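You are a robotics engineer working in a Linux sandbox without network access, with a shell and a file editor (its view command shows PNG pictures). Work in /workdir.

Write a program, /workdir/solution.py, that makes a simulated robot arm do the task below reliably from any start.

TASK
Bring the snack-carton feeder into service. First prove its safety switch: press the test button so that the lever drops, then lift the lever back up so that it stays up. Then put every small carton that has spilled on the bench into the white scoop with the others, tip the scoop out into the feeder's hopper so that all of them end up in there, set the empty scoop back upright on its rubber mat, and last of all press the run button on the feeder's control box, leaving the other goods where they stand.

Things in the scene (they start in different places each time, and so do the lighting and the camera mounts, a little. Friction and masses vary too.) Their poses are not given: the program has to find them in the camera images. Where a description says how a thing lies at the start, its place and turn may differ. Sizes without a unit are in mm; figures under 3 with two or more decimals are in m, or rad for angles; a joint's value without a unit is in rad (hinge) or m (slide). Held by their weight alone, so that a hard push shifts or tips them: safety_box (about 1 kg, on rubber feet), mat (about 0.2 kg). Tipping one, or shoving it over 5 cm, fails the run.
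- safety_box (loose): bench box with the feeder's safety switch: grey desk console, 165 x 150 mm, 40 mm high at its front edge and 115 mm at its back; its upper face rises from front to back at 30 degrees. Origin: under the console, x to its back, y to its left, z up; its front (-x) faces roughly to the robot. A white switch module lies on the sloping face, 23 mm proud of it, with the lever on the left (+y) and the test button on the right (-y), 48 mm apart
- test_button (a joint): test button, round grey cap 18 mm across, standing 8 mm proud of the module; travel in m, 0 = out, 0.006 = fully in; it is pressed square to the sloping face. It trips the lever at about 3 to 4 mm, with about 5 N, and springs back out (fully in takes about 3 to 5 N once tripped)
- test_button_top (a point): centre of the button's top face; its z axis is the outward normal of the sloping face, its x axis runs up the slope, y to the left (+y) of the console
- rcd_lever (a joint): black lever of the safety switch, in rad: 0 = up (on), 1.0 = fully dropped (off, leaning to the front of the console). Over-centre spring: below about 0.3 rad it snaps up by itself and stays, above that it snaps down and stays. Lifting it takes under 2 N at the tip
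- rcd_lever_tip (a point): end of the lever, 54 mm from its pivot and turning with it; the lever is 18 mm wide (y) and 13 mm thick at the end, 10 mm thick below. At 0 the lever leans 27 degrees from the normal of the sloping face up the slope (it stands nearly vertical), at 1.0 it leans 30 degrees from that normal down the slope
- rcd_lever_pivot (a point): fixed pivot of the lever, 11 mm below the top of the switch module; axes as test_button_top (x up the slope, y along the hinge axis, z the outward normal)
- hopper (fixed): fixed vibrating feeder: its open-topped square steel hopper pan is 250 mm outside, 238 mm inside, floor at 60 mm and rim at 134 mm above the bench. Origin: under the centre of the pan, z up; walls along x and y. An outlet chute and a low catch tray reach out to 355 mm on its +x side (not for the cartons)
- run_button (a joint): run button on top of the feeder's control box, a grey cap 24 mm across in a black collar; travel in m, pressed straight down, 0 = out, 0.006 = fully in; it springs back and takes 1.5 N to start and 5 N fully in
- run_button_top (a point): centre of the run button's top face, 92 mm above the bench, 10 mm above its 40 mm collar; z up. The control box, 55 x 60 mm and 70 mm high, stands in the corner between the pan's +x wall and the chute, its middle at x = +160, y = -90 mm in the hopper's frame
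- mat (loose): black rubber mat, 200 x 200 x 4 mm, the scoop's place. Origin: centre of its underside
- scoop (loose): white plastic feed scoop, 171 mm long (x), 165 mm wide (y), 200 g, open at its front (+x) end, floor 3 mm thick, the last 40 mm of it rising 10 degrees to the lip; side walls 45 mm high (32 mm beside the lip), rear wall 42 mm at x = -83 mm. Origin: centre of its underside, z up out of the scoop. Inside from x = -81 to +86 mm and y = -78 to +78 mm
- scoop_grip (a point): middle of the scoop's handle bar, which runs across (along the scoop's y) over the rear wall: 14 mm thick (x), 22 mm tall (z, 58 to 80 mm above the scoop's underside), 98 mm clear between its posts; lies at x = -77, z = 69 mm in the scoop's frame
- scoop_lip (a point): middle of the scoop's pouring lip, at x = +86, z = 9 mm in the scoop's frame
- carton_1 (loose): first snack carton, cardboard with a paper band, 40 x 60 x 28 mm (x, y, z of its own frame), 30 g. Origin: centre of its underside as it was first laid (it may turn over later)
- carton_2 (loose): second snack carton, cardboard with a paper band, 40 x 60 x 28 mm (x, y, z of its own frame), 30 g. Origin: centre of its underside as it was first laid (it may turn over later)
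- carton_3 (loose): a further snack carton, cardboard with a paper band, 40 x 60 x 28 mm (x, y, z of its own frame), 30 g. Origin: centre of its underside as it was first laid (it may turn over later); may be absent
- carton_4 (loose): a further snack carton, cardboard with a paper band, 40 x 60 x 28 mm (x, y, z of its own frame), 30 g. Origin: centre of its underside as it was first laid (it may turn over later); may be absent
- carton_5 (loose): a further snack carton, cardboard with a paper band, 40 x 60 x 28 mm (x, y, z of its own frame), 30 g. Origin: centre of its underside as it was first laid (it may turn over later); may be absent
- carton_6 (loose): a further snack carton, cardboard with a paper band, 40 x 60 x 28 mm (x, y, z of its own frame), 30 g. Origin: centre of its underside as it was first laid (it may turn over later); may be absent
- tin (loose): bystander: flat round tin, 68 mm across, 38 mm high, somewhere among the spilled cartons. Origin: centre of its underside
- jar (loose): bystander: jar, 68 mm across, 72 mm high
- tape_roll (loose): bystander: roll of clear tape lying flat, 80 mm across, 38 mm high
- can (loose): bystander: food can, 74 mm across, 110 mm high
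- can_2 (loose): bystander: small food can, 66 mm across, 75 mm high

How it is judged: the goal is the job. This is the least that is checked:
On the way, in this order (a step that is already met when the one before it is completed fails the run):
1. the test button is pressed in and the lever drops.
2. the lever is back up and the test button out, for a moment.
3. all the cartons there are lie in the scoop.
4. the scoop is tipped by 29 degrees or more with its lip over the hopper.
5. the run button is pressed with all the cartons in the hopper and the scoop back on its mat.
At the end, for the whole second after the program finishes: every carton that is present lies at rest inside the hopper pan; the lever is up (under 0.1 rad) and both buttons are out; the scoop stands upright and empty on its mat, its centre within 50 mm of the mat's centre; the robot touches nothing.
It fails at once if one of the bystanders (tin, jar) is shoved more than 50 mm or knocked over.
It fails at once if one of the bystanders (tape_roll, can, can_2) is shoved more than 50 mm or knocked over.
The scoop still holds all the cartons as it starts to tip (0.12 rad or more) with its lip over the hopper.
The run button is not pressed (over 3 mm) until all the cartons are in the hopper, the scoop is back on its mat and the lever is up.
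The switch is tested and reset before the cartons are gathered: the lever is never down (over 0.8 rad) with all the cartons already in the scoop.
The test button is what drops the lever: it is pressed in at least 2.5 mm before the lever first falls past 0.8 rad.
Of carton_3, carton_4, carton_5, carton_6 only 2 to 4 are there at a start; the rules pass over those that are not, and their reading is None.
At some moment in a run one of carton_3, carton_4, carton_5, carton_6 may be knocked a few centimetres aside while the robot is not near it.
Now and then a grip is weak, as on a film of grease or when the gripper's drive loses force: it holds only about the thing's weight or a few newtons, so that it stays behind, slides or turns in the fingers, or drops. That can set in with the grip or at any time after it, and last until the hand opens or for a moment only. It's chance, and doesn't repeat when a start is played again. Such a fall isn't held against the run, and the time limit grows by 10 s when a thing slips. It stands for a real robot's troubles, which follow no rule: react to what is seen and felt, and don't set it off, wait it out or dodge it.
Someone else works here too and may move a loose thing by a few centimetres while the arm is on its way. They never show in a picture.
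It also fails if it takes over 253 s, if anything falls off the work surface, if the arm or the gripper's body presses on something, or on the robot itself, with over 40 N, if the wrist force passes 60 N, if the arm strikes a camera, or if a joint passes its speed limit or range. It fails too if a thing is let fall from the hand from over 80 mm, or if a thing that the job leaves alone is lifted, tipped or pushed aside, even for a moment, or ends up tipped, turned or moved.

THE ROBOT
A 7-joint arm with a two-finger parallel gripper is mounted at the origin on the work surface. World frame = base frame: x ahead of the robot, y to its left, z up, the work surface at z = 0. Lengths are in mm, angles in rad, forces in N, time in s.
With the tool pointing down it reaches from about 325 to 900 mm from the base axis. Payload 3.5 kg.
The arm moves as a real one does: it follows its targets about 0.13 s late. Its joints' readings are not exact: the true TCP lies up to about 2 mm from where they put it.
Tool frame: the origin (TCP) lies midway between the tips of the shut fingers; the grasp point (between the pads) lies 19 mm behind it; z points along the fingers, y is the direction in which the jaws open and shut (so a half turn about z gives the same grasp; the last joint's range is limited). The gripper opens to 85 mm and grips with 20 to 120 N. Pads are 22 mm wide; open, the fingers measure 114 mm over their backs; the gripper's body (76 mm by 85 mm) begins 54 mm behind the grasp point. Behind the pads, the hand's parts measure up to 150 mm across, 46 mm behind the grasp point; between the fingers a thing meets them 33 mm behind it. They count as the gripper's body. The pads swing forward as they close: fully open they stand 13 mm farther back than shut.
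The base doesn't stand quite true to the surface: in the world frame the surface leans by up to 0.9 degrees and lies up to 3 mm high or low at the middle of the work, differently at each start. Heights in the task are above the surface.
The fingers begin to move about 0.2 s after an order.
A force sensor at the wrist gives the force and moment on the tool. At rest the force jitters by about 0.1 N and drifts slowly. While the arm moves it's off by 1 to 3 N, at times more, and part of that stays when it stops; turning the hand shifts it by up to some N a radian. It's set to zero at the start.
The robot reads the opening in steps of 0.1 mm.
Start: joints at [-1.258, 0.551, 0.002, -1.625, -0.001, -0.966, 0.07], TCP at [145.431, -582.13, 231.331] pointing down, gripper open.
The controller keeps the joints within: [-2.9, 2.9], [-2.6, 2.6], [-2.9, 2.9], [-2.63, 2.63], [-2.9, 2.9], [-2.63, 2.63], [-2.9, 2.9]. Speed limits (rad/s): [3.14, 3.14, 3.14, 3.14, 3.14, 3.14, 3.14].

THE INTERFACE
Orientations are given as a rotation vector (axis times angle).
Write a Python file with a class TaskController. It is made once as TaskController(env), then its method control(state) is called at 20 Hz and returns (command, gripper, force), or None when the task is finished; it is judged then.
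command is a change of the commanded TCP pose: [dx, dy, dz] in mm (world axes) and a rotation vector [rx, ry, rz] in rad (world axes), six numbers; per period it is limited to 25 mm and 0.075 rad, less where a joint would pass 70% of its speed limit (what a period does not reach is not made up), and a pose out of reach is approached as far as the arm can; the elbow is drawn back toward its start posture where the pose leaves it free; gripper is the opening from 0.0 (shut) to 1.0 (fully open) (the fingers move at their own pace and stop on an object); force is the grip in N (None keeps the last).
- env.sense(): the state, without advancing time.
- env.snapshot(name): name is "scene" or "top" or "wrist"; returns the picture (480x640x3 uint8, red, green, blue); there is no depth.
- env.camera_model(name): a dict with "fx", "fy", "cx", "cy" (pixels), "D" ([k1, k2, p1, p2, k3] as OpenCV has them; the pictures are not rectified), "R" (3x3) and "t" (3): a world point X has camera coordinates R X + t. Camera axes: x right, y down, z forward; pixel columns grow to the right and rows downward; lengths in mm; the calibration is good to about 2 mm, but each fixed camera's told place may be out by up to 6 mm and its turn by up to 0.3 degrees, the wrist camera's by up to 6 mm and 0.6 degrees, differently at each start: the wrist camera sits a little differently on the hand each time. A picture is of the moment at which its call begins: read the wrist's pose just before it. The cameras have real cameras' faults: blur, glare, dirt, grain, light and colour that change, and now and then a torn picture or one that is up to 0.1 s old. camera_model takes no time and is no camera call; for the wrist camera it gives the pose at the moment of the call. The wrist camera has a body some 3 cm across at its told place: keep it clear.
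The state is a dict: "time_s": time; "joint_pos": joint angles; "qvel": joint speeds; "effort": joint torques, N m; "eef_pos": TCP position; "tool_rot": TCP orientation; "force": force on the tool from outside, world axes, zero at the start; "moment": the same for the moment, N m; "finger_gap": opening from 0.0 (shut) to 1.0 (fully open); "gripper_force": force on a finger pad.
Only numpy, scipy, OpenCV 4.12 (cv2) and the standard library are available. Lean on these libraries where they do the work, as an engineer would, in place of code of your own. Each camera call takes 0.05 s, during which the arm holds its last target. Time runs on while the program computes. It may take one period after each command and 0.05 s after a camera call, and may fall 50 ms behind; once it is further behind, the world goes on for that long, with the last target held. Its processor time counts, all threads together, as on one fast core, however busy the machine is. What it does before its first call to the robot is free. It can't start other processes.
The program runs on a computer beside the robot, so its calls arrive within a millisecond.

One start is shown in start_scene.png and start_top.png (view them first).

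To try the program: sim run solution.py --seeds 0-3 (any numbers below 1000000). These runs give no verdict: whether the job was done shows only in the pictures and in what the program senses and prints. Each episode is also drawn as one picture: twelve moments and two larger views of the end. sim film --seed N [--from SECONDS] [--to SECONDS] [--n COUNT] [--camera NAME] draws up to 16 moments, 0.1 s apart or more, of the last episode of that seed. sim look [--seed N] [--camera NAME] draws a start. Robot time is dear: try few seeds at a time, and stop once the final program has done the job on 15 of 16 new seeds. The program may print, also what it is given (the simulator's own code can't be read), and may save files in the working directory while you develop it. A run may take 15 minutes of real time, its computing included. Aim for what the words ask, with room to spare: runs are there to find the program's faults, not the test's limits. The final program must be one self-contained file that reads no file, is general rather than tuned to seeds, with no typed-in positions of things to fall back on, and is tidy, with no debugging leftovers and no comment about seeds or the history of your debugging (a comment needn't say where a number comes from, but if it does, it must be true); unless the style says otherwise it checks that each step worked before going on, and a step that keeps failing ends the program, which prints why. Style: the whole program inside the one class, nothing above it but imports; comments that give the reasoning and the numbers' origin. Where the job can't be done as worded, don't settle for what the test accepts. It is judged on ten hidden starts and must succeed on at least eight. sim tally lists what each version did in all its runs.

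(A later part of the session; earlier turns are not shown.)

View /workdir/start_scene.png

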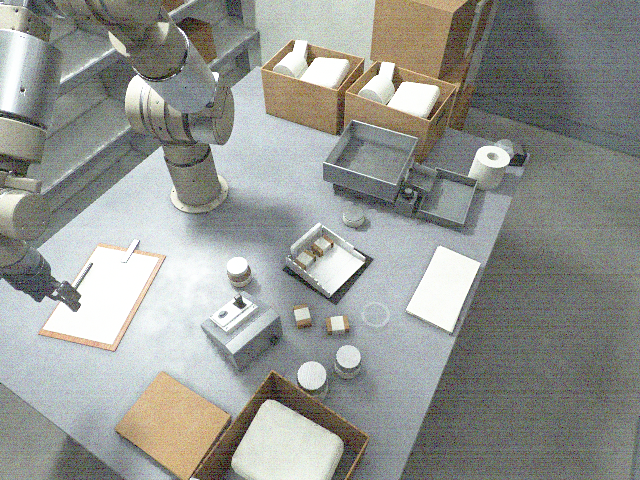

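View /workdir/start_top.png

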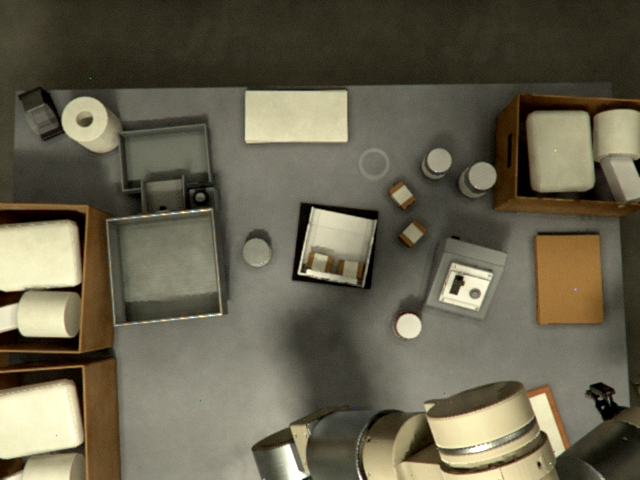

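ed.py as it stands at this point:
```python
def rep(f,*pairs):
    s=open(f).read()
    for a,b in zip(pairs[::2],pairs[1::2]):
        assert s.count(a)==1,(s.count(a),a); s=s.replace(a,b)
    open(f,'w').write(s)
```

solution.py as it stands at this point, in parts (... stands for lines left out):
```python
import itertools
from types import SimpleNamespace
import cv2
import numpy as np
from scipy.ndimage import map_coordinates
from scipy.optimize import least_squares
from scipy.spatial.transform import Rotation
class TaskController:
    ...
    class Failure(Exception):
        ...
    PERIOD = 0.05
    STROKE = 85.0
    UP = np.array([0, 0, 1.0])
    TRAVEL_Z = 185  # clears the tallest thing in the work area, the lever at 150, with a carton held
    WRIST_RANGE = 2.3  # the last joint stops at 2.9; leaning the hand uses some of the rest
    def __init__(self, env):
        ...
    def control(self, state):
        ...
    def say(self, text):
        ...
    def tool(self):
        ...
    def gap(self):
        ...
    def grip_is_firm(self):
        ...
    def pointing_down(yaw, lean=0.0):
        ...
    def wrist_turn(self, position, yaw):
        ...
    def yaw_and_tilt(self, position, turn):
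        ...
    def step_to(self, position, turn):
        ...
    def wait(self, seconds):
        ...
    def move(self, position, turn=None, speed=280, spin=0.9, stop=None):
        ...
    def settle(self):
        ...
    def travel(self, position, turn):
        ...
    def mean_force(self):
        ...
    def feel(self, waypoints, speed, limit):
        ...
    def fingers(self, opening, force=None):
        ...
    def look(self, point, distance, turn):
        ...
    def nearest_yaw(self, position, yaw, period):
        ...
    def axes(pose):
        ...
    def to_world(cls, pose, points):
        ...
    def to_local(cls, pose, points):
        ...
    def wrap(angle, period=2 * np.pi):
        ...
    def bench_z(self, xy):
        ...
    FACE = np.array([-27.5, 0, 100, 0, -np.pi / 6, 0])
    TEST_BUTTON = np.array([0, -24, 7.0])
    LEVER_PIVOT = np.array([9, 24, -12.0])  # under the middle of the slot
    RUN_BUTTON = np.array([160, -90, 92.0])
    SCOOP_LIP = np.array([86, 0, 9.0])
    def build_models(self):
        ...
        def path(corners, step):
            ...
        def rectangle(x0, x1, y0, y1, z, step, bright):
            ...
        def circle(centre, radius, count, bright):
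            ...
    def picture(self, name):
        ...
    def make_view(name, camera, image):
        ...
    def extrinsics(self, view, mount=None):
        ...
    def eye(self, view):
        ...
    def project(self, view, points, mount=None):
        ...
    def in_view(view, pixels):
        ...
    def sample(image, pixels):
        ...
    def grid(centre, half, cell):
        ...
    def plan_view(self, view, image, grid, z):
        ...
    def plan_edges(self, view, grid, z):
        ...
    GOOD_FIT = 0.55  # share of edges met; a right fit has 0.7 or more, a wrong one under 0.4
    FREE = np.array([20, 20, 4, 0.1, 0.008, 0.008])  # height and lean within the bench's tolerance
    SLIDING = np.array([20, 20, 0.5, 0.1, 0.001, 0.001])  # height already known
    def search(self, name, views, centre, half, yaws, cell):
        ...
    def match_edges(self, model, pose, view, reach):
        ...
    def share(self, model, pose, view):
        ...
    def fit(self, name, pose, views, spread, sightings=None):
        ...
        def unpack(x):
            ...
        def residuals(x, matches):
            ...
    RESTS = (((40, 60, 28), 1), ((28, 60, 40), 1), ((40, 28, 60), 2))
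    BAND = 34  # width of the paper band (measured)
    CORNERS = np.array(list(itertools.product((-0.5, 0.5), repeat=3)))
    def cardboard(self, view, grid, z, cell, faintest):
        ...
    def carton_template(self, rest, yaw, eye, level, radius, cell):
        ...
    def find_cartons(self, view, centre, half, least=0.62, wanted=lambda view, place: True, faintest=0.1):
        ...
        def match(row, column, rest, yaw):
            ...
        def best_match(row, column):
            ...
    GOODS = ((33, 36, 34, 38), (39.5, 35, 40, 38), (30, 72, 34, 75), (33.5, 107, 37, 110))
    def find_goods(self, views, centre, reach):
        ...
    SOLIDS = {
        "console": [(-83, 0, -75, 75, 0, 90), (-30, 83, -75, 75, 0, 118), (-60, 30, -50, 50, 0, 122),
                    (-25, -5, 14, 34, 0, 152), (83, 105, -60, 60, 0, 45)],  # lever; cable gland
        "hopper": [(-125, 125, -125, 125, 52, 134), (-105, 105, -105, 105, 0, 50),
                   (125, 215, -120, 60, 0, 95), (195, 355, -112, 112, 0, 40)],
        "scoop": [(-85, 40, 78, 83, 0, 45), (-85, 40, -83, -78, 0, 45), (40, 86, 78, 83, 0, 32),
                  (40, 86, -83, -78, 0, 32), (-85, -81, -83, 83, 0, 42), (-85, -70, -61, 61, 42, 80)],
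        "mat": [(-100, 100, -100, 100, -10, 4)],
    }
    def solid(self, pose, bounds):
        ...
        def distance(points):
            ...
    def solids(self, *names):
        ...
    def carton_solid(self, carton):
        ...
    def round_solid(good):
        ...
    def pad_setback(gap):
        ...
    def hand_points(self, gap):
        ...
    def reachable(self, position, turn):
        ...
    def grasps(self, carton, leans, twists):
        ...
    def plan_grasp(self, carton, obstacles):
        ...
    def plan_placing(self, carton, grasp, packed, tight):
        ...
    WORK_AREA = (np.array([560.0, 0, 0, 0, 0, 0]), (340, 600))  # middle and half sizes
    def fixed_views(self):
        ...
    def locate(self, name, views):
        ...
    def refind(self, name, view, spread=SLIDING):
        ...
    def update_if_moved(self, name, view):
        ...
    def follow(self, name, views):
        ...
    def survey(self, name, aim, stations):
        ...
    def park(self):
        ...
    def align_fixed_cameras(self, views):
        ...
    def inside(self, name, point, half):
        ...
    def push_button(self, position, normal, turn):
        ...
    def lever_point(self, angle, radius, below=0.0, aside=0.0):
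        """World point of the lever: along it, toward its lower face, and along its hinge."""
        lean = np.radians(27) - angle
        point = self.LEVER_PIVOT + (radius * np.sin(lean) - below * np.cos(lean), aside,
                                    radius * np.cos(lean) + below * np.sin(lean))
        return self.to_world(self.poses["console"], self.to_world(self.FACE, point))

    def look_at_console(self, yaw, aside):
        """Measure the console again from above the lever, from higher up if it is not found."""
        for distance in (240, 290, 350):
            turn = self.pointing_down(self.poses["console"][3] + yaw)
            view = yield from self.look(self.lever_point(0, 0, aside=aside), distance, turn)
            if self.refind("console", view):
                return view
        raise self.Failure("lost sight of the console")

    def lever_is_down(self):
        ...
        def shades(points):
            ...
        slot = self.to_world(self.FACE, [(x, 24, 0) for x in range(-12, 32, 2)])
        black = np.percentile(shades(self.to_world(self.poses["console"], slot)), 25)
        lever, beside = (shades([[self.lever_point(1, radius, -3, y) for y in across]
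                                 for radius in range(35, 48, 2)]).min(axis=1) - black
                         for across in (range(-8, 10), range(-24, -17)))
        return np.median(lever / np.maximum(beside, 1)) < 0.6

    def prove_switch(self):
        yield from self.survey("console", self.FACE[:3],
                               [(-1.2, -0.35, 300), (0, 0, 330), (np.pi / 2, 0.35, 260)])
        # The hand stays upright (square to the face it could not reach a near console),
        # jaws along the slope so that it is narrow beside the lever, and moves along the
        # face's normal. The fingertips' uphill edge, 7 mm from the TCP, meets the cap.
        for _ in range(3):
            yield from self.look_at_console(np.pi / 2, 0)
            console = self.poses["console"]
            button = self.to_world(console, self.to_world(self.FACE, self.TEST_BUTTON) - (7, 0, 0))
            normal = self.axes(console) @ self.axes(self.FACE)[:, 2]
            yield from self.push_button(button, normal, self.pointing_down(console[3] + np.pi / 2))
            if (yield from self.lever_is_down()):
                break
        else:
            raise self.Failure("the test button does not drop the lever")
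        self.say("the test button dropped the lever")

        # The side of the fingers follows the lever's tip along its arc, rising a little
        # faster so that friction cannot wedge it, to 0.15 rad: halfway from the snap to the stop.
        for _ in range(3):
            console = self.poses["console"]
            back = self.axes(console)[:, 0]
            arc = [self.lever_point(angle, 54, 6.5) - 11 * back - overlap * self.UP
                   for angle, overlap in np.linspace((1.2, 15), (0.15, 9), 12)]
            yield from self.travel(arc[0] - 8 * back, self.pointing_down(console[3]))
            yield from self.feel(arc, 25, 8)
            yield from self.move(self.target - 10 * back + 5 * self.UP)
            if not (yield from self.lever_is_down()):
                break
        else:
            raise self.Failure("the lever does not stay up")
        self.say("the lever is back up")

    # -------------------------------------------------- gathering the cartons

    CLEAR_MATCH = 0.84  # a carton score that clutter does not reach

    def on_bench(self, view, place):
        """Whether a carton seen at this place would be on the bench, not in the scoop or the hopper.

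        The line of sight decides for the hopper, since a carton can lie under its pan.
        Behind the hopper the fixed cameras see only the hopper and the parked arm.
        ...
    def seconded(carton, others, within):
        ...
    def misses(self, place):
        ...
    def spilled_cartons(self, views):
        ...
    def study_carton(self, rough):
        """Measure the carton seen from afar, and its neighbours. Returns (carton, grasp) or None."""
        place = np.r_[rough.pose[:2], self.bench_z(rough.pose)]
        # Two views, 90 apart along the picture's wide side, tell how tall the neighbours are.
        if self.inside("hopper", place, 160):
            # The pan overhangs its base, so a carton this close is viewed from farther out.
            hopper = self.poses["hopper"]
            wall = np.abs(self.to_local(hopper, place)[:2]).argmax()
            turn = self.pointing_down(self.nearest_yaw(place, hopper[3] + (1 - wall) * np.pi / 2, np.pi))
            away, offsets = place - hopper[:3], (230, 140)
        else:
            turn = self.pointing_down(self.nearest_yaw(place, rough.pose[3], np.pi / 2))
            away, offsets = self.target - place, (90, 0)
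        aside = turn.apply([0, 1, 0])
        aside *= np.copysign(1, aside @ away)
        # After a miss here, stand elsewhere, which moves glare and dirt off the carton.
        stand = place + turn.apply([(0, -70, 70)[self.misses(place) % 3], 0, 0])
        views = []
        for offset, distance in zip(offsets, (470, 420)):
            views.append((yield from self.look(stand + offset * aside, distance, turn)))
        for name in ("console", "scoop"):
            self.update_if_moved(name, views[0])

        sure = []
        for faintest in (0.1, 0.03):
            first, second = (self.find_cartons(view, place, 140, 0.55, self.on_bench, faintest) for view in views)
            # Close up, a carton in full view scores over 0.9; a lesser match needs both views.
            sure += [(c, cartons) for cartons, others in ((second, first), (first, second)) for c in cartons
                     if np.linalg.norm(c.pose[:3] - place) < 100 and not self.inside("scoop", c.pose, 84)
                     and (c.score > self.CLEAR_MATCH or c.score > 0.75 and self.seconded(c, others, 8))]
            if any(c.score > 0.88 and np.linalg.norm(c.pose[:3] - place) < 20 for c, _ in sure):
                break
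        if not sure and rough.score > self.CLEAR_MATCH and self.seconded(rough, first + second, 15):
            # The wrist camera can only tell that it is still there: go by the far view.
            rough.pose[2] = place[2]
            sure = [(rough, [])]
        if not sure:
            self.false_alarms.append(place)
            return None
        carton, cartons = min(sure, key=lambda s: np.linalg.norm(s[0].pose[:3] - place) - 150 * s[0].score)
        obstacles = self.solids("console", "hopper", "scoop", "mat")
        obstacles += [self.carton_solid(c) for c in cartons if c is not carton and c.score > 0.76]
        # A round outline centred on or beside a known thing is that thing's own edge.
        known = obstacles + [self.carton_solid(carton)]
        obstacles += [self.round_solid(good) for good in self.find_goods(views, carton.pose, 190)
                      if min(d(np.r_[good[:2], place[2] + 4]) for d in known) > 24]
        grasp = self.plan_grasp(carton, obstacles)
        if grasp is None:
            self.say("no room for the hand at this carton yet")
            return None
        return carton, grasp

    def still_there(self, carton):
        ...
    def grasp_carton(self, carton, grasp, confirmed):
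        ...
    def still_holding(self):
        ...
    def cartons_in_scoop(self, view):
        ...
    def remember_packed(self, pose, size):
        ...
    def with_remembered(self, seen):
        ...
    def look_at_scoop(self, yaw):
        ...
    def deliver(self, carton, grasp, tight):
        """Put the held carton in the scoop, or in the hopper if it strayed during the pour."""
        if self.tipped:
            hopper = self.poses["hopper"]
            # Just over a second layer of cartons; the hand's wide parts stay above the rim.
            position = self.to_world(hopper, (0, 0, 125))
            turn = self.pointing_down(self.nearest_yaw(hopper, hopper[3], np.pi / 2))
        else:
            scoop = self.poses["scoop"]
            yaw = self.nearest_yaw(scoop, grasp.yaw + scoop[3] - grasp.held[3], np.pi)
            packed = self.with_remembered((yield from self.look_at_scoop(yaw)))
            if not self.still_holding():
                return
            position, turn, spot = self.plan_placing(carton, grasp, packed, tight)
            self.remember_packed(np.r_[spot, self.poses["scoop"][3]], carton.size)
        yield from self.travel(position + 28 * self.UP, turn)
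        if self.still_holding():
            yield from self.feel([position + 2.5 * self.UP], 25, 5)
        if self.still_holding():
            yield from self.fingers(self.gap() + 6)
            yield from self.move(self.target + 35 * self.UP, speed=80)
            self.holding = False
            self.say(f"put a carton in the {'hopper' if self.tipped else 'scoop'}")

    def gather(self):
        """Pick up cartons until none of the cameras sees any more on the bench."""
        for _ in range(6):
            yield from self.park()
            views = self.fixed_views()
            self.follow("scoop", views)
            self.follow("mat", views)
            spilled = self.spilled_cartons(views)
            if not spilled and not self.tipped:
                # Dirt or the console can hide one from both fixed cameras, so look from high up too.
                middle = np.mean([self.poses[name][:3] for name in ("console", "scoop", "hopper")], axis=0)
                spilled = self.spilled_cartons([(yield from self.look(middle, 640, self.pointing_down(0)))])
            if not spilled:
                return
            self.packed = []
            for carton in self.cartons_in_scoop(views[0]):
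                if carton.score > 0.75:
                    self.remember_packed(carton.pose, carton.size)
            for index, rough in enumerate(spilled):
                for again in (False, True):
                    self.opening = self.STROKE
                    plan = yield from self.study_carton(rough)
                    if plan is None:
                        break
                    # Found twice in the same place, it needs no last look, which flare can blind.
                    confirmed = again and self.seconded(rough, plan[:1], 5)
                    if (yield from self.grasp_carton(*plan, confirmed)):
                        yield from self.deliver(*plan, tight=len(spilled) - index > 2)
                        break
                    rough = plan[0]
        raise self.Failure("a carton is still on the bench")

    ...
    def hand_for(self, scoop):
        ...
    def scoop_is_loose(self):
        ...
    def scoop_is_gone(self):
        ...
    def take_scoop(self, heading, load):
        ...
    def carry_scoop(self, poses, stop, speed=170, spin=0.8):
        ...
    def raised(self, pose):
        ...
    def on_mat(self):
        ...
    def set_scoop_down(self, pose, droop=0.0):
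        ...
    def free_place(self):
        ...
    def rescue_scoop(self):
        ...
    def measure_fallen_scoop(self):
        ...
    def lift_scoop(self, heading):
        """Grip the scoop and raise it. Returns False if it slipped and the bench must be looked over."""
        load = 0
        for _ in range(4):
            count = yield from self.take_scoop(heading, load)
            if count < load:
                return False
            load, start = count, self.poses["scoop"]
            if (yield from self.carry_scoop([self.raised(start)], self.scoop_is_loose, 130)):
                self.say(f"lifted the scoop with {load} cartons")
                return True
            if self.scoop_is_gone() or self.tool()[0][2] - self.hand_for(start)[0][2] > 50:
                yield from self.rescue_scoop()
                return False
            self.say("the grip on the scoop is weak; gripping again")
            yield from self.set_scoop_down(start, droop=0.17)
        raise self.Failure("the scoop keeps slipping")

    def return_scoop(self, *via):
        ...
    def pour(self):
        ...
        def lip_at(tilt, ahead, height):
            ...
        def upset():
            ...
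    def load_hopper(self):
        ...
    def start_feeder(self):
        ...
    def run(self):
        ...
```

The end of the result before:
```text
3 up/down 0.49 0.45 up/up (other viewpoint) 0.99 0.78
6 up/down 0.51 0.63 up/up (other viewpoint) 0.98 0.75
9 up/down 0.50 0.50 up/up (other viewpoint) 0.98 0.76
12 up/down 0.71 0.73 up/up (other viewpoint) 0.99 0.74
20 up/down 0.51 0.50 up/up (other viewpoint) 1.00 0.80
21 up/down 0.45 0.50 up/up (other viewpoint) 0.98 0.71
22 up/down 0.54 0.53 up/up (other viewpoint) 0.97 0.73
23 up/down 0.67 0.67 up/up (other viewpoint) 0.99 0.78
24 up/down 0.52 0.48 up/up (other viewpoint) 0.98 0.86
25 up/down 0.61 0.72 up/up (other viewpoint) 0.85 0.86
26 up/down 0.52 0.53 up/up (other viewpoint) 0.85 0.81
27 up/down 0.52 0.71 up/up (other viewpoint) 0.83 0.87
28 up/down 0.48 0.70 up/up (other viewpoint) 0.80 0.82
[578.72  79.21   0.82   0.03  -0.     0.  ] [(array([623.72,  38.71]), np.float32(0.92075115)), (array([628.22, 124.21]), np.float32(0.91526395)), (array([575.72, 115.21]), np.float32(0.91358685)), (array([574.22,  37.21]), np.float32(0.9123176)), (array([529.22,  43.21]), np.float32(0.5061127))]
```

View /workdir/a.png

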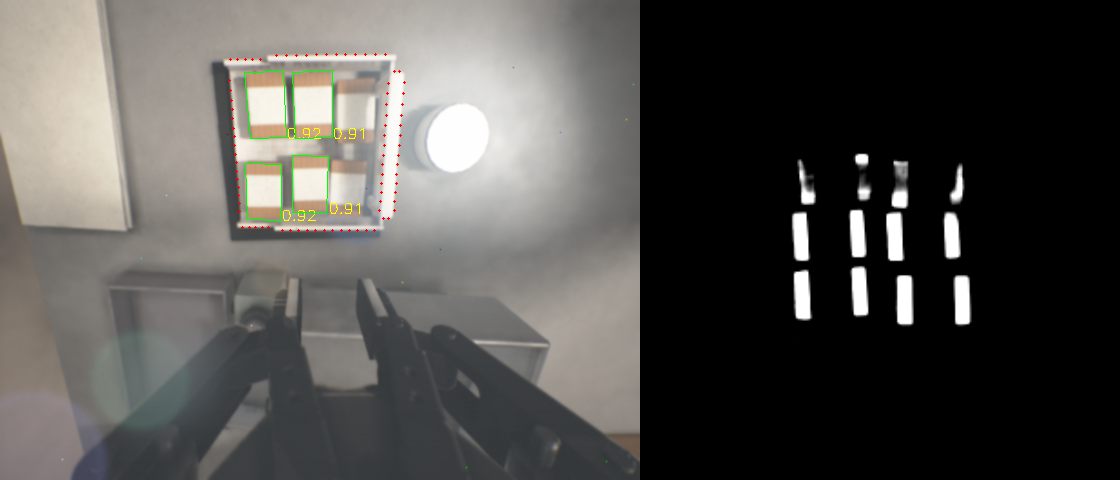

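```bash
cd /workdir; python3 - <<'E'
from ed import rep
s=open('src/5task.py').read()
a=s.index("    def look_at_console");b=s.index("    def prove_switch")
s=s[:a]+'''    def look_at_lever(self, yaw):
        """Measure the console again and return the shades where a dropped lever lies.

        The camera always stands right over the pivot, so that the shades can be compared.
        """
        for _ in range(3):
            turn, aim = self.pointing_down(self.poses["console"][3] + yaw), self.lever_point(0, 0)
            view = yield from self.look(aim, 240, turn)
            if not self.refind("console", view):
                self.refind("console", (yield from self.look(aim, 350, turn)))
            elif np.linalg.norm(self.lever_point(0, 0) - aim) < 4:
                points = [self.lever_point(1, radius, -3, aside)
                          for radius in range(22, 57, 2) for aside in range(-22, 19, 2)]
                return self.sample(view.grey, self.project(view, np.array(points)))
        raise self.Failure("lost sight of the console")

'''+s[b:]
open('src/5task.py','w').write(s)
rep('src/5task.py','''        # The hand stays upright (square''','''        before = yield from self.look_at_lever(np.pi / 2)

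        def lever_is_up():
            # The black lever can mirror a lamp, so it is judged by change, not by darkness:
            # the correlation is over 0.96 when it is up and under 0.75 when down (measured).
            return np.corrcoef(before, (yield from self.look_at_lever(0)))[0, 1] > 0.87

        # The hand stays upright (square''','''            yield from self.look_at_console(np.pi / 2, 0)
''','',"if (yield from self.lever_is_down()):","if not (yield from lever_is_up()):","if not (yield from self.lever_is_down()):","if (yield from lever_is_up()):",
'''                spilled = self.spilled_cartons([(yield from self.look(middle, 640, self.pointing_down(0)))])
''','''                overview = yield from self.look(middle, 640, self.pointing_down(0))
                spilled = [c for c in self.spilled_cartons([overview]) if c.score > self.CLEAR_MATCH]
''','lifted the scoop with {load} cartons','lifted the scoop, in which {load} cartons show',
"# a carton score that clutter does not reach","# a carton score that clutter hardly ever reaches",
'''            first, second = (self.find_cartons(view, place, 140, 0.55, self.on_bench, faintest) for view in views)
''','''            first, second = (self.find_cartons(view, place, 140, 0.55, self.on_bench, faintest)
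                             for view in views)
''',"# Just over a second layer of cartons; the hand's wide parts stay above the rim.","# About as high as a second layer of cartons; the hand's wide parts stay above the rim.")
E
cat src/*.py > solution.py; python3 -m py_compile solution.py; wc solution.py; awk 'length>112' solution.py; sed -n 1,420p solution.py
```

```bash
cd /workdir; sed -n 420,690p solution.py
```

```text
 1388  9134 75507 solution.py
            if np.linalg.norm(self.target - position) < 6 and (self.target_turn * turn.inv()).magnitude() < 0.04:
                                                [s * (side - g) for s in (-1, 1) for g in (6, 10, 16, 30)] + [0],
import itertools
from types import SimpleNamespace

import cv2
import numpy as np
from scipy.ndimage import map_coordinates
from scipy.optimize import least_squares
from scipy.spatial.transform import Rotation


class TaskController:
    """Tests the safety switch, gathers the cartons, pours them and starts the feeder.

    The job is a generator that yields one command per period. The fixed cameras
    give rough places; the wrist camera, whose mount is calibrated on the way,
    measures each thing again just before it is touched.

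    Units are mm, rad, N and s. A thing's pose is (x, y, z, yaw, pitch, roll).
    Sizes are from the task description unless marked "measured" (in camera
    pictures, during development).
    """

    class Failure(Exception):
        """A step that keeps failing; it ends the program."""

    PERIOD = 0.05
    STROKE = 85.0
    UP = np.array([0, 0, 1.0])
    TRAVEL_Z = 185  # clears the tallest thing in the work area, the lever at 150, with a carton held
    WRIST_RANGE = 2.3  # the last joint stops at 2.9; leaning the hand uses some of the rest

    def __init__(self, env):
        cv2.setNumThreads(1)  # the time of all threads is charged
        self.env = env
        self.models = self.build_models()
        self.mount = {name: np.zeros(6) for name in ("top", "scene", "wrist")}
        self.mount_covariance = np.diag(np.repeat([3.5, 0.006], 3) ** 2)  # up to 6 mm, 0.6 degrees
        self.poses = {}
        self.footings = {}  # measured points of the bench
        self.false_alarms = []  # places where the wrist camera found no carton
        self.packed = []  # cartons known to be in the scoop, in its frame
        self.holding = False  # a carton is in the fingers
        self.tipped = False  # the scoop has been tipped over the hopper
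        self.scoop_grasp = None  # the tool's place and yaw in the scoop's frame
        self.opening, self.grip_force = self.STROKE, 40.0
        self.state = env.sense()
        self.target, self.target_turn = self.tool()
        self.job = self.run()

    def control(self, state):
        self.state = state
        try:
            command = next(self.job, None)
        except self.Failure as failure:
            self.say(f"giving up: {failure}")
            return None
        return None if command is None else (command, self.opening / self.STROKE, self.grip_force)

    def say(self, text):
        print(f"{self.state['time_s']:5.1f} s: {text}")

    # --------------------------------------------------------------- motion

    def tool(self):
        return np.array(self.state["eef_pos"], float), Rotation.from_rotvec(self.state["tool_rot"])

    def gap(self):
        return self.state["finger_gap"] * self.STROKE

    def grip_is_firm(self):
        return self.state["gripper_force"] > self.grip_force / 2

    @staticmethod
    def pointing_down(yaw, lean=0.0):
        """Tool x (the camera's side) heads along yaw; lean turns the hand about the jaws' axis."""
        return Rotation.from_euler("ZXY", [yaw, np.pi, lean])

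    def wrist_turn(self, position, yaw):
        """Yaw counted from straight outward, which is about minus the last joint's angle."""
        return self.wrap(yaw - np.arctan2(position[1], position[0]))

    def yaw_and_tilt(self, position, turn):
        """Split an orientation, with yaw unwrapped so that blends avoid the last joint's stop."""
        _, _, z, w = (turn * self.pointing_down(0).inv()).as_quat()
        yaw = np.arctan2(position[1], position[0]) + self.wrist_turn(position, 2 * np.arctan2(z, w))
        return np.r_[yaw, (turn * self.pointing_down(yaw).inv()).as_rotvec()]

    def step_to(self, position, turn):
        """One period's command toward a pose, kept inside the limits of 25 mm and 0.075 rad."""
        shift, spin = position - self.target, (turn * self.target_turn.inv()).as_rotvec()
        scale = 1 / max(1, np.linalg.norm(shift) / 24.9, np.linalg.norm(spin) / 0.074)
        self.target = self.target + shift * scale
        self.target_turn = Rotation.from_rotvec(spin * scale) * self.target_turn
        return np.r_[shift, spin] * scale

    def wait(self, seconds):
        for _ in range(round(seconds / self.PERIOD)):
            yield np.zeros(6)

    def move(self, position, turn=None, speed=280, spin=0.9, stop=None):
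        """Straight eased move at these mean speeds. Returns False if stop() cut it short."""
        turn = self.target_turn if turn is None else turn
        start, position = self.target, np.asarray(position, float)
        first, last = self.yaw_and_tilt(start, self.target_turn), self.yaw_and_tilt(position, turn)
        distance, angle = np.linalg.norm(position - start), np.linalg.norm(last - first)
        # The roots keep accelerations under 1.5 m/s^2 and 6 rad/s^2.
        seconds = max(distance / speed, angle / spin, np.sqrt(distance / 250), np.sqrt(angle))
        count = int(seconds / self.PERIOD) + 1
        for u in np.arange(1, count + 1) / count:
            u = u * u * (3 - 2 * u)
            yaw, *tilt = first + u * (last - first)
            yield self.step_to(start + u * (position - start),
                               Rotation.from_rotvec(tilt) * self.pointing_down(yaw))
            if stop and stop():
                return False
        return True

    def settle(self):
        """Come to rest in free air and take up the sensed pose, so lost motion does not add up."""
        yield from self.wait(0.3)
        for _ in range(10):
            if np.abs(self.state["qvel"]).max() < 0.01:
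                break
            yield np.zeros(6)
        self.target, self.target_turn = self.tool()

    def travel(self, position, turn):
        """Rise to the travel height if below it, then go to a pose and come to rest."""
        if self.target[2] < self.TRAVEL_Z - 3:
            yield from self.move(np.r_[self.target[:2], self.TRAVEL_Z])
        if position[2] < self.TRAVEL_Z - 3:
            yield from self.move(np.r_[position[:2], self.TRAVEL_Z], turn)
        for _ in range(3):
            yield from self.move(position, turn)
            yield from self.settle()
            if np.linalg.norm(self.target - position) < 6 and (self.target_turn * turn.inv()).magnitude() < 0.04:
                return
        raise self.Failure(f"the arm does not reach {np.round(position)}")

    def mean_force(self):
        readings = []
        for _ in range(3):
            yield np.zeros(6)
            readings.append(self.state["force"])
        return np.mean(readings, axis=0)

    def feel(self, waypoints, speed, limit):
        """Creep through waypoints. Returns where the force rose by limit, or None if it did not."""
        rest = yield from self.mean_force()
        legs = [np.linspace(a, b, int(np.linalg.norm(b - a) / (speed * self.PERIOD)) + 2)[1:]
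                for a, b in itertools.pairwise([self.target, *waypoints])]
        for point in [*np.concatenate(legs), *[waypoints[-1]] * 4]:  # 4 periods for the arm's lag
            yield self.step_to(point, self.target_turn)
            if np.linalg.norm(self.state["force"] - rest) > limit:
                touch = self.tool()[0]
                yield self.step_to(touch, self.target_turn)  # take back the lead at once
                return touch
        return None

    def fingers(self, opening, force=None):
        """Order an opening and wait until the fingers have stopped."""
        self.opening, self.grip_force = opening, force or self.grip_force
        yield from self.wait(0.35)
        for _ in range(15):
            before = self.gap()
            yield from self.wait(0.1)
            if abs(self.gap() - before) < 0.25:
                break

    def look(self, point, distance, turn):
        """Wrist view from this distance, with the point straight along the fingers' direction."""
        camera, (position, now) = self.env.camera_model("wrist"), self.tool()
        eye = now.inv().apply(-camera["R"].T @ camera["t"] - position)
        yield from self.travel(point - turn.apply(eye + [0, 0, distance]), turn)
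        return self.picture("wrist")

    def nearest_yaw(self, position, yaw, period):
        """Of yaw plus any multiple of period, the one in the wrist's range nearest the present one."""
        now = self.wrist_turn(self.target, self.yaw_and_tilt(self.target, self.target_turn)[0])
        options = [y for y in yaw + np.arange(0, 6.2, period)
                   if abs(self.wrist_turn(position, y)) < self.WRIST_RANGE]
        return min(options, key=lambda y: abs(self.wrist_turn(position, y) - now))

    # ------------------------------------------------------------- geometry

    @staticmethod
    def axes(pose):
        return Rotation.from_euler("ZYX", pose[3:6]).as_matrix()

    @classmethod
    def to_world(cls, pose, points):
        return np.asarray(points, float) @ cls.axes(pose).T + pose[:3]

    @classmethod
    def to_local(cls, pose, points):
        return (np.asarray(points, float) - pose[:3]) @ cls.axes(pose)

    @staticmethod
    def wrap(angle, period=2 * np.pi):
        return (angle + period / 2) % period - period / 2

    def bench_z(self, xy):
        """Bench height, from a plane through the things measured so far.

        The plane is drawn toward z = 0 by the stated tolerances (3 mm, 0.9
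        degrees); a measured height counts as good to 2 mm.
        """
        if not self.footings:
            return 0.0
        feet = np.array(list(self.footings.values()))
        middle = feet[:, :2].mean(axis=0)
        rows = np.c_[np.ones(len(feet)), feet[:, :2] - middle] / 2
        prior = np.diag([1 / 3, 1 / 0.01, 1 / 0.01])
        plane = np.linalg.lstsq(np.r_[rows, prior], np.r_[feet[:, 2] / 2, 0, 0, 0], rcond=None)[0]
        return plane[0] + plane[1:] @ (xy[:2] - middle)

    # ---------------------------------------------------------- edge models

    # Top of the switch module, midway between button and lever, in the console's
    # frame (measured); x runs up the slope and z is the outward normal.
    FACE = np.array([-27.5, 0, 100, 0, -np.pi / 6, 0])
    TEST_BUTTON = np.array([0, -24, 7.0])
    LEVER_PIVOT = np.array([9, 24, -12.0])  # under the middle of the slot
    RUN_BUTTON = np.array([160, -90, 92.0])
    SCOOP_LIP = np.array([86, 0, 9.0])

    def build_models(self):
        """Each model is rows of (point, tangent), brighter on the left seen from above."""

        def path(corners, step):
            rows = []
            for a, b in itertools.pairwise(np.array(corners, float)):
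                length = np.linalg.norm(b - a)
                count = max(2, round(length / step))
                rows += [np.r_[a + (b - a) * (i + 1) / (count + 1), (b - a) / length]
                         for i in range(count)]
            return np.array(rows)

        def rectangle(x0, x1, y0, y1, z, step, bright):
            corners = [(x0, y0, z), (x1, y0, z), (x1, y1, z), (x0, y1, z), (x0, y0, z)]
            return path(corners if bright else corners[::-1], step)

        def circle(centre, radius, count, bright):
            a = np.arange(count) * 2 * np.pi / count
            return np.c_[centre + radius * np.c_[np.cos(a), np.sin(a), 0 * a],
                         np.c_[-np.sin(a), np.cos(a), 0 * a] * (1 if bright else -1)]

        # White base plate, black lever slot and the button's dark collar (all measured).
        face = np.r_[rectangle(-47, 58, -49.5, 49.5, -8, 10, True),
                     rectangle(-16.5, 34.5, 14, 34, 0, 6, False),
                     circle((0, -24, 0), 13, 16, False)]
        console = np.c_[self.to_world(self.FACE, face[:, :3]), face[:, 3:] @ self.axes(self.FACE).T]
        # Wall tops (they step down at x = 40, measured), lip and handle (122 long, measured).
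        scoop = np.r_[path([(-85, -82.5, 45), (40, -82.5, 45)], 10),
                      path([(40, -82.5, 32), (86, -82.5, 32)], 10),
                      path([(86, -78, 9), (86, 78, 9)], 10),
                      path([(86, 82.5, 32), (40, 82.5, 32)], 10),
                      path([(40, 82.5, 45), (-85, 82.5, 45)], 10),
                      rectangle(-84, -70, -61, 61, 80, 9, True)]
        # The rims shine; the catch tray's size is measured.
        cap = circle(self.RUN_BUTTON, 12, 16, True)
        hopper = np.r_[rectangle(-125, 125, -125, 125, 134, 20, True),
                       rectangle(-119, 119, -119, 119, 134, 25, False),
                       path([(205, -112, 35), (355, -112, 35), (355, 112, 35), (205, 112, 35)], 35),
                       path([(205, 108, 35), (351, 108, 35), (351, -108, 35), (205, -108, 35)], 35),
                       cap]
        return {"console": console, "scoop": scoop, "hopper": hopper, "cap": cap,
                "mat": rectangle(-100, 100, -100, 100, 4, 12, False)}

    # -------------------------------------------------------------- cameras

    def picture(self, name):
        """A view from a camera. The median of three pictures drops a torn one."""
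        camera = self.env.camera_model(name)
        a, b, c = (self.env.snapshot(name) for _ in range(3))
        image = np.maximum(np.minimum(a, b), np.minimum(np.maximum(a, b), c))
        view = self.make_view(name, camera, image)
        if name == "wrist":
            # Rows below the fingertips, or below a held carton, show the hand.
            state = self.env.sense()
            edge = [42, 0, -15] if self.holding else [17, 0, 0]
            edge = state["eef_pos"] + Rotation.from_rotvec(state["tool_rot"]).apply(edge)
            view.last_row = self.project(view, edge)[1]
        return view

    @staticmethod
    def make_view(name, camera, image):
        image = cv2.GaussianBlur(image.astype(np.float32), (0, 0), 0.7)
        return SimpleNamespace(name=name, camera=camera, image=image, last_row=478,
                               grey=cv2.cvtColor(image, cv2.COLOR_RGB2GRAY))

    def extrinsics(self, view, mount=None):
        """The told camera pose with the mount correction (shift, turn) applied."""
        mount = self.mount[view.name] if mount is None else mount
        turn = cv2.Rodrigues(mount[3:])[0]
        return turn @ view.camera["R"], turn @ view.camera["t"] + mount[:3]

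    def eye(self, view):
        rotation, shift = self.extrinsics(view)
        return -rotation.T @ shift

    def project(self, view, points, mount=None):
        """Pixels of world points (cv2.projectPoints is too slow for whole grids)."""
        rotation, shift = self.extrinsics(view, mount)
        camera = view.camera
        seen = points @ rotation.T + shift
        depth = np.maximum(seen[..., 2], 1.0)
        x, y = seen[..., 0] / depth, seen[..., 1] / depth
        k1, k2, p1, p2, k3 = camera["D"]
        r2 = x * x + y * y
        gain = 1 + r2 * (k1 + r2 * (k2 + r2 * k3)) + 2 * (p1 * y + p2 * x)
        return np.stack([(x * gain + p2 * r2) * camera["fx"] + camera["cx"],
                         (y * gain + p1 * r2) * camera["fy"] + camera["cy"]], axis=-1)

    @staticmethod
    def in_view(view, pixels):
        return ((pixels[..., 0] > 1) & (pixels[..., 0] < 638)
                & (pixels[..., 1] > 1) & (pixels[..., 1] < view.last_row))

    @staticmethod
    def sample(image, pixels):
        return map_coordinates(image, [pixels[..., 1], pixels[..., 0]], order=1, mode="nearest")

    @staticmethod
    def grid(centre, half, cell):
        """Level grid about a point; rows run along x and columns along y."""
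        nx, ny = np.ceil(np.broadcast_to(half, 2) / cell).astype(int)
        return np.moveaxis(np.mgrid[-nx:nx + 1, -ny:ny + 1], 0, -1) * cell + np.asarray(centre[:2])

    def plan_view(self, view, image, grid, z):
        """The image resampled on a level grid at height z, and where that is seen."""
        pixels = self.project(view, np.dstack([grid, np.full(grid.shape[:2], z)]))
        plan = cv2.remap(image, pixels.astype(np.float32), None, cv2.INTER_LINEAR,
                         borderMode=cv2.BORDER_REPLICATE)
        return plan, self.in_view(view, pixels)

    def plan_edges(self, view, grid, z):
        """Plan-view gradient, squashed toward unit length so that lighting matters little."""
        plan, seen = self.plan_view(view, view.grey, grid, z)
        plan = np.log(cv2.GaussianBlur(plan, (0, 0), 0.7) + 15)
        along_x = cv2.Sobel(plan, cv2.CV_32F, 0, 1, scale=1 / 8)
        along_y = cv2.Sobel(plan, cv2.CV_32F, 1, 0, scale=1 / 8)
        scale = seen / (np.hypot(along_x, along_y) + 0.025)
        return along_x * scale, along_y * scale

    # ------------------------------------------------- finding rigid things

    GOOD_FIT = 0.55  # share of edges met; a right fit has 0.7 or more, a wrong one under 0.4
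    FREE = np.array([20, 20, 4, 0.1, 0.008, 0.008])  # height and lean within the bench's tolerance
    SLIDING = np.array([20, 20, 0.5, 0.1, 0.001, 0.001])  # height already known

    def search(self, name, views, centre, half, yaws, cell):
        """Best pose of an edge model, and its score, on a grid of places and turns about a pose."""
        lean = self.axes(np.r_[0, 0, 0, 0, centre[4:]])
        model = (self.models[name].reshape(-1, 3) @ lean.T).reshape(-1, 6)
        pad = int(np.hypot(model[:, 0], model[:, 1]).max() / cell) + 2
        grid = self.grid(centre, np.add(half, pad * cell), cell)
        nx, ny = np.subtract(grid.shape[:2], 2 * pad)
        levels = np.round(model[:, 2] / 6) * 6
        layers = [{z: self.plan_edges(view, grid, centre[2] + z) for z in set(levels)}
                  for view in views]
        best_score, best_pose = -np.inf, None
        for yaw in yaws:
            turn = self.axes([0, 0, 0, yaw, 0, 0])[:2]
            offsets = np.round(model[:, :3] @ turn.T / cell).astype(int) + pad
            tangents = (model[:, 3:] @ turn.T).tolist()
            total = 0
            for layer in layers:
                score = np.zeros((nx, ny), np.float32)
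                for (i, j), (tx, ty), z in zip(offsets, tangents, levels):
                    along_x, along_y = layer[z]
                    score += tx * along_y[i:i + nx, j:j + ny] - ty * along_x[i:i + nx, j:j + ny]
                # Two cameras may disagree by several mm, so let each slide by a cell or two.
                if len(views) > 1:
                    score = 0.8 * cv2.dilate(score, np.ones((5, 5))) + 0.2 * score
                total = total + score / (len(model) * len(views))
            i, j = np.unravel_index(total.argmax(), total.shape)
            if total[i, j] > best_score:
                best_score = total[i, j]
                best_pose = np.r_[grid[i + pad, j + pad], centre[2], yaw, centre[4:]]
        return best_pose, best_score

    def match_edges(self, model, pose, view, reach):
        """Model points with an edge within reach pixels: the points, edge pixels and normals."""
        pixels = self.project(view, self.to_world(pose, model[:, :3]))
        ahead = self.project(view, self.to_world(pose, model[:, :3] + model[:, 3:])) - pixels
        normals = np.c_[ahead[:, 1], -ahead[:, 0]] / np.linalg.norm(ahead, axis=1, keepdims=True)
        steps = np.arange(-reach - 1, reach + 1.01, 0.25)
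        profile = self.sample(view.grey, pixels[:, None] + steps[:, None] * normals[:, None])
        rise, steps = profile[:, 8:] - profile[:, :-8], steps[4:-4]
        peaks = np.zeros(rise.shape, bool)
        peaks[:, 1:-1] = (rise[:, 1:-1] >= rise[:, :-2]) & (rise[:, 1:-1] > rise[:, 2:])
        peaks &= rise > 2 + 0.03 * profile.mean(axis=1, keepdims=True)
        chosen = (peaks * rise * (1 - 0.6 * np.abs(steps) / reach)).argmax(axis=1)
        keep = peaks.any(axis=1) & self.in_view(view, pixels)
        return model[keep, :3], (pixels + steps[chosen, None] * normals)[keep], normals[keep]

    def share(self, model, pose, view):
        """Share of a model's points in view that lie on an image edge."""
        in_view = self.in_view(view, self.project(view, self.to_world(pose, model[:, :3]))).sum()
        return len(self.match_edges(model, pose, view, 1.5)[0]) / max(in_view, 0.3 * len(model))

    def fit(self, name, pose, views, spread, sightings=None):
        """Refine a pose on image edges. Returns it and the least share of edges met in a view.

        spread says how far each pose number is expected to move. Given
        sightings, the pose as each view alone has it, the wrist camera's mount is
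        refined too, and kept if the fit is good.
        """
        calibrate = sightings is not None
        model, camera = self.models[name], views[0].name
        pose0, mount0 = pose, self.mount[camera]
        mount_spread = np.linalg.cholesky(self.mount_covariance)

        def unpack(x):
            return pose0 + x[:6] * spread, mount0 + mount_spread @ x[7:] if calibrate else mount0

        def residuals(x, matches):
            # x[6] lets bright things look a fraction of a pixel too large (bloom).
            trial, mount = unpack(x)
```

```text
            trial, mount = unpack(x)
            misses = np.concatenate([
                ((self.project(view, self.to_world(trial, points), mount) - found) * normals).sum(1)
                for view, (points, found, normals) in zip(views, matches)]) + 0.2 * x[6]
            return np.r_[np.sign(misses) * np.sqrt(np.log1p(misses ** 2)), x]  # Cauchy loss

        x = np.zeros(13 if calibrate else 7)
        for reach in (2.5, 3, 2) if calibrate else (5, 3, 2):
            matches = [self.match_edges(model, seen, view, reach)
                       for view, seen in zip(views, sightings or [pose] * len(views))]
            sightings = None
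            result = least_squares(residuals, x, args=(matches,), max_nfev=40, ftol=1e-4)
            x = result.x
            pose, self.mount[camera] = unpack(x)
        share = min(self.share(model, pose, view) for view in views)
        if calibrate and share > self.GOOD_FIT:
            left = np.linalg.inv(result.jac.T @ result.jac)[7:, 7:]
            self.mount_covariance = mount_spread @ left @ mount_spread.T
        else:
            self.mount[camera] = mount0
        return pose, share

    # -------------------------------------------- finding cartons and goods

    # Size along x, y, z of a carton lying flat, on its side or on its end, and
    # the axis that its paper band goes round.
    RESTS = (((40, 60, 28), 1), ((28, 60, 40), 1), ((40, 28, 60), 2))
    BAND = 34  # width of the paper band (measured)
    CORNERS = np.array(list(itertools.product((-0.5, 0.5), repeat=3)))

    def cardboard(self, view, grid, z, cell, faintest):
        """Plan view, 0 to 1, of what is more orange than the bench."""
        plan, seen = self.plan_view(view, view.image, grid, z)
        if not seen.any():
            return np.zeros(seen.shape, np.float32)
        plan = cv2.GaussianBlur(plan, (0, 0), 0.7)
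        excess = []
        for channel, cap in ((0, 0.1), (1, 0.06)):  # red over blue, green over blue
            total = plan[..., channel] + plan[..., 2] + 20
            ratio = (plan[..., channel] - plan[..., 2]) / total
            # A median over 150 mm is the bench's own tint; capped, so a big box stays orange.
            coarse = cv2.resize(ratio, None, fx=cell / 6, fy=cell / 6, interpolation=cv2.INTER_AREA)
            tint = cv2.medianBlur(np.clip(coarse * 300 + 100.5, 0, 255).astype(np.uint8), 25)
            tint = cv2.resize((tint.astype(np.float32) - 100) / 300, seen.shape[::-1])
            excess.append((ratio - np.minimum(tint, np.percentile(tint[seen], 25) + cap)) * total)
        # Overexposure puts red halos in nearby shadows. Cardboard has green as well, and dark
        # places count less, except for the oblique camera, which sees the cartons' shaded sides.
        level = plan[..., 0] + plan[..., 2] + 20
        if view.name != "scene":
            level = (level + np.median(level[seen])) / 2
        orange = np.minimum(excess[0], 2.4 * excess[1]) / level * seen
        # Glare washes the contrast from 0.3 down to 0.04, so the cut is at half of the nearby peak.
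        peak = cv2.dilate(cv2.blur(orange, (3, 3)), np.ones((int(30 / cell) | 1,) * 2))
        return np.clip((orange / np.maximum(peak, faintest) - 0.35) / 0.3, 0, 1)

    def carton_template(self, rest, yaw, eye, level, radius, cell):
        """Plan view, at height level, of a carton's bare ends and of its outline plus a margin.

        eye is the camera's place as seen from under the carton's middle.
        """
        size, axis = np.array(rest[0], float), rest[1]
        turn = cv2.Rodrigues(np.array([0, 0, yaw], float))[0]
        ends = np.zeros((2 * radius + 1,) * 2, np.uint8)
        whole = ends.copy()
        # Paint the far end, the band and the near end, in that order.
        near = np.copysign((60 + self.BAND) / 4, eye @ turn[:, axis])
        end = (60 - self.BAND) / 2
        for offset, length, colour in ((-near, end, 1), (0, self.BAND, 0), (near, end, 1)):
            corners = self.CORNERS * size
            corners[:, axis] = self.CORNERS[:, axis] * length + offset
            corners[:, :2] -= self.CORNERS[:, :2] * cell * 0.8  # filling adds a border
            corners = corners @ turn.T + [0, 0, size[2] / 2]
            flat = eye[:2] + (corners[:, :2] - eye[:2]) * (eye[2] - level) / (eye[2] - corners[:, 2:])
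            hull = cv2.convexHull(np.round((flat[:, ::-1] / cell + radius) * 16).astype(np.int32))
            cv2.fillConvexPoly(ends, hull, colour, shift=4)
            cv2.fillConvexPoly(whole, hull, 1, shift=4)
        whole = cv2.dilate(whole, np.ones((int(8 / cell) | 1,) * 2))
        return ends.astype(np.float32), whole.astype(np.float32)

    def find_cartons(self, view, centre, half, least=0.62, wanted=lambda view, place: True, faintest=0.1):
        """Cartons resting at the height of centre, scored by overlap (Dice) with a drawn carton."""
        cell = 1.5 if view.name == "wrist" else 2.5
        level, radius, play = 24, int(56 / cell), int(32 / cell)
        pad = radius + play
        grid = self.grid(centre, np.add(half, pad * cell), cell)
        mask = self.cardboard(view, grid, centre[2] + level, cell, faintest)

        # Close up, a part hidden by the pan's overhang (54 high) is not held against a match.
        # From afar the rest would be too few pixels to tell from a striped shadow.
        eye, hopper = self.eye(view), self.poses["hopper"]
        rise = (hopper[2] + 54 - centre[2] - level) / (eye[2] - centre[2] - level)
        at_pan = (grid + rise * (eye[:2] - grid) - hopper[:2]) @ self.axes(hopper)[:2, :2]
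        hidden = np.float32((np.abs(at_pan).max(axis=2) < 125) & (rise > 0))
        mask *= 1 - hidden
        # A carton on its end is just an orange patch, which in faint colour could be anything.
        rests = self.RESTS if faintest >= 0.1 else self.RESTS[:2]

        def match(row, column, rest, yaw):
            origin = np.r_[grid[row, column], centre[2]]
            ends, whole = self.carton_template(rest, yaw, eye - origin, level, radius, cell)
            patch = np.s_[row - pad:row + pad + 1, column - pad:column + pad + 1]
            expected = ends.sum()
            if view.name == "wrist" and hidden[patch].any():
                excused = 0.9 * cv2.matchTemplate(hidden[patch], ends, cv2.TM_CCORR)
                expected = expected - np.minimum(excused, 0.4 * expected)
            dice = (2 * cv2.matchTemplate(mask[patch], ends, cv2.TM_CCORR)
                    / (cv2.matchTemplate(mask[patch], whole, cv2.TM_CCORR) + expected))
            i, j = np.unravel_index(dice.argmax(), dice.shape)
            # Lying flat is by far the likeliest.
            handicap = (0, 0.04, 0.14)[self.RESTS.index(rest)]
            row, column = row + i - play, column + j - play
            window = np.s_[row - radius:row + radius + 1, column - radius:column + radius + 1]
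            pose = np.r_[grid[row, column], centre[2], yaw, 0, 0]
            return SimpleNamespace(pose=pose, rest=rest, size=np.array(rest[0], float),
                                   score=dice[i, j] - handicap, outline=whole, window=window)

        def best_match(row, column):
            best = max((match(row, column, rest, yaw) for rest in rests
                        for yaw in np.arange(12) * np.pi / 12), key=lambda c: c.score)
            if best.score < least - 0.08:
                return best
            return max((match(row, column, best.rest, best.pose[3] + turn)
                        for turn in np.linspace(-0.15, 0.15, 11)), key=lambda c: c.score)

        # Touching cartons merge into one patch, so take the best, wipe it out and look again.
        cartons, matches, fresh = [], {}, set()
        while True:
            _, _, stats, centroids = cv2.connectedComponentsWithStats((mask > 0.5).astype(np.uint8))
            seeds = [(row, column) for area, (column, row) in zip(stats[1:, 4], centroids[1:].astype(int))
                     if 200 < area * cell ** 2 < 9000
                     and pad <= row < mask.shape[0] - pad and pad <= column < mask.shape[1] - pad
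                     and wanted(view, np.r_[grid[row, column], centre[2]])]
            fresh |= set(seeds) - set(matches)
            matches = {seed: matches.get(seed) or best_match(*seed) for seed in seeds}
            seed = max(matches, key=lambda s: matches[s].score, default=None)
            if seed is None or matches[seed].score < least:
                return cartons
            best = matches.pop(seed)
            if seed in fresh or all(np.linalg.norm(c.pose - best.pose) > 80 for c in cartons):
                cartons.append(best)
                mask[best.window] *= 1 - cv2.erode(best.outline, np.ones((3, 3)))
                fresh = set()

    # Radius and height of the visible top edge (measured), then of the whole thing:
    # tin, tape roll, jar or small can, can.
    GOODS = ((33, 36, 34, 38), (39.5, 35, 40, 38), (30, 72, 34, 75), (33.5, 107, 37, 110))

    def find_goods(self, views, centre, reach):
        """Round things near a point, best first, as (x, y, radius, top z, score)."""
        cell, found = 2.0, []
        grid = self.grid(centre, reach + 45, cell)
        near = np.linalg.norm(grid - centre[:2], axis=2) < reach
        offsets = self.grid((0, 0), 45, cell)
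        distance = np.linalg.norm(offsets, axis=2)
        bearing = np.arctan2(offsets[..., 1], offsets[..., 0])
        for edge_radius, edge_height, radius, height in self.GOODS:
            # Doubled angles: an edge across the radius counts whichever side is brighter.
            cosine = sine = seen = 0
            for view in views:
                along_x, along_y = self.plan_edges(view, grid, centre[2] + edge_height)
                strength = np.hypot(along_x, along_y)
                cosine = cosine + (along_x ** 2 - along_y ** 2) / (strength + 1e-6)
                sine = sine + 2 * along_x * along_y / (strength + 1e-6)
                seen = seen + np.float32(strength > 0)
            # Straight edges fill at most two of four directions, so the other two make the score.
            sectors = []
            for sector in range(4):
                arcs = np.exp(-((distance - edge_radius) / 1.5) ** 2) * (bearing // (np.pi / 4) % 4 == sector)
                arcs /= arcs.sum()
                sectors.append((cv2.filter2D(cosine, -1, arcs * np.cos(2 * bearing))
                                + cv2.filter2D(sine, -1, arcs * np.sin(2 * bearing)))
                               / np.maximum(cv2.filter2D(seen, -1, arcs), 0.6 * len(views)))
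            score = np.sort(sectors, axis=0)[:2].mean(axis=0)
            peaks = near & (score == cv2.dilate(score, np.ones((25, 25)))) & (score > 0.25)
            found += [(*xy, radius, centre[2] + height, s) for xy, s in zip(grid[peaks], score[peaks])]
        goods = []
        for good in sorted(found, key=lambda g: -g[4]):
            # Of overlapping readings keep the best, and any that is nearly as good.
            if all(np.hypot(good[0] - g[0], good[1] - g[1]) > 62 or good[4] > 0.9 * g[4] for g in goods):
                goods.append(good)
        return goods

    # ------------------------------------------------------------ clearances

    # Solids as (x0, x1, y0, y1, z0, z1) in each thing's frame.
    SOLIDS = {
        "console": [(-83, 0, -75, 75, 0, 90), (-30, 83, -75, 75, 0, 118), (-60, 30, -50, 50, 0, 122),
                    (-25, -5, 14, 34, 0, 152), (83, 105, -60, 60, 0, 45)],  # lever; cable gland
        "hopper": [(-125, 125, -125, 125, 52, 134), (-105, 105, -105, 105, 0, 50),
                   (125, 215, -120, 60, 0, 95), (195, 355, -112, 112, 0, 40)],
        "scoop": [(-85, 40, 78, 83, 0, 45), (-85, 40, -83, -78, 0, 45), (40, 86, 78, 83, 0, 32),
                  (40, 86, -83, -78, 0, 32), (-85, -81, -83, 83, 0, 42), (-85, -70, -61, 61, 42, 80)],
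        "mat": [(-100, 100, -100, 100, -10, 4)],
    }

    def solid(self, pose, bounds):
        """Distance from world points to a box."""
        low, high = np.reshape(bounds, (3, 2)).T

        def distance(points):
            beyond = np.abs(self.to_local(pose, points) - (low + high) / 2) - (high - low) / 2
            return np.linalg.norm(np.maximum(beyond, 0), axis=-1) + np.minimum(beyond.max(axis=-1), 0)
        return distance

    def solids(self, *names):
        return [self.solid(self.poses[name], bounds) for name in names for bounds in self.SOLIDS[name]]

    def carton_solid(self, carton):
        x, y, z = carton.size
        return self.solid(carton.pose, (-x / 2, x / 2, -y / 2, y / 2, -50, z))

    @staticmethod
    def round_solid(good):
        x, y, radius, top, _ = good
        return lambda p: np.maximum(np.hypot(p[..., 0] - x, p[..., 1] - y) - radius, p[..., 2] - top)

    @staticmethod
    def pad_setback(gap):
        """How far the fingertips stand behind the TCP: they swing on an arc, 13 when fully open."""
        return 13 * (gap / 85) ** 2

    def hand_points(self, gap):
        """Points on the hand's outline in the tool frame."""
        half, back = gap / 2, self.pad_setback(gap)
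        # (half width along x, reach along y, distance behind the TCP) up one finger:
        # pad, finger, knuckle (150 across when open), outer link.
        profile = np.array([(11, half + 8, back), (11, half + 8, back + 16), (12, half + 14.5, back + 20),
                            (13, half + 17, back + 38), (19, half + 32.5, back + 48), (19, 68, 90),
                            (19, 68, 115)])
        finger = np.concatenate([np.linspace(a, b, 3)[:-1] for a, b in itertools.pairwise(profile)])
        fingers = [finger * (sx, sy, -1) for sx in (-1, 0, 1) for sy in (-1, 1)]
        around = np.arange(12) * np.pi / 6
        body = [np.c_[41 * np.cos(around), 45 * np.sin(around), np.full(12, -b)]
                for b in (73, 95, 120, 150, 185, 230)]
        camera = self.CORNERS * 42 + (73, -13, -142)  # its told place on the hand
        return np.concatenate([*fingers, *body, camera])

    def reachable(self, position, turn):
        """Whether the elbow and the last joint have range to spare for a tool pose.

        Lengths fitted to joint readings: shoulder 344 high, upper arm 526, forearm
        392, wrist to TCP 338. The elbow allows 266 to 918 from shoulder to wrist.
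        """
        wrist = position - turn.apply([0, 0, 338]) - 344 * self.UP
        span = np.linalg.norm(wrist)
        yaw, *tilt = self.yaw_and_tilt(position, turn)
        upright = -self.wrist_turn(position, yaw)
        if not 320 < span < 895 or abs(upright) > self.WRIST_RANGE:
            return False
        # A marked lean turns the last joint further; this overstates it by 0.1 to 0.25 (measured).
        pitch = np.arccos(wrist[2] / span) + np.arccos((392 ** 2 + span ** 2 - 526 ** 2) / (784 * span))
        forearm = Rotation.from_euler("ZY", [np.arctan2(wrist[1], wrist[0]), pitch])
        x, y, _ = turn.inv().apply(forearm.apply(self.UP))
        return np.linalg.norm(tilt) < 0.35 or abs(upright + self.wrap(np.arctan2(-y, x) - upright)) < 2.9

    def grasps(self, carton, leans, twists):
        """Grasps across either side. In a twisted one the jaws are not square to the carton."""
        now = self.yaw_and_tilt(self.target, self.target_turn)[0]
        for quarter, twist, slide in itertools.product(range(4), twists, (0, -1, 1)):
            square = carton.pose[3] + quarter * np.pi / 2
            yaw = square + twist
            length, width = carton.size[:2] if quarter % 2 == 0 else carton.size[1::-1]
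            if abs(twist) * width > 19:  # the long way, a carton must be nearly square to fit
                continue
            pinch = (carton.pose[:3] + (carton.size[2] - 12) * self.UP
                     + slide * (length / 2 - 14) * np.array([np.cos(square), np.sin(square), 0]))
            # The jaws may turn it square or hold it as it lies; halfway is the best guess.
            held = np.r_[pinch + Rotation.from_euler("z", twist / 2).apply(carton.pose[:3] - pinch),
                         carton.pose[3] + twist / 2, 0, 0]
            for lean, play in itertools.product(leans, (20, 12)):
                # The pads cover the upper 18 of the carton and stay off the bench.
```

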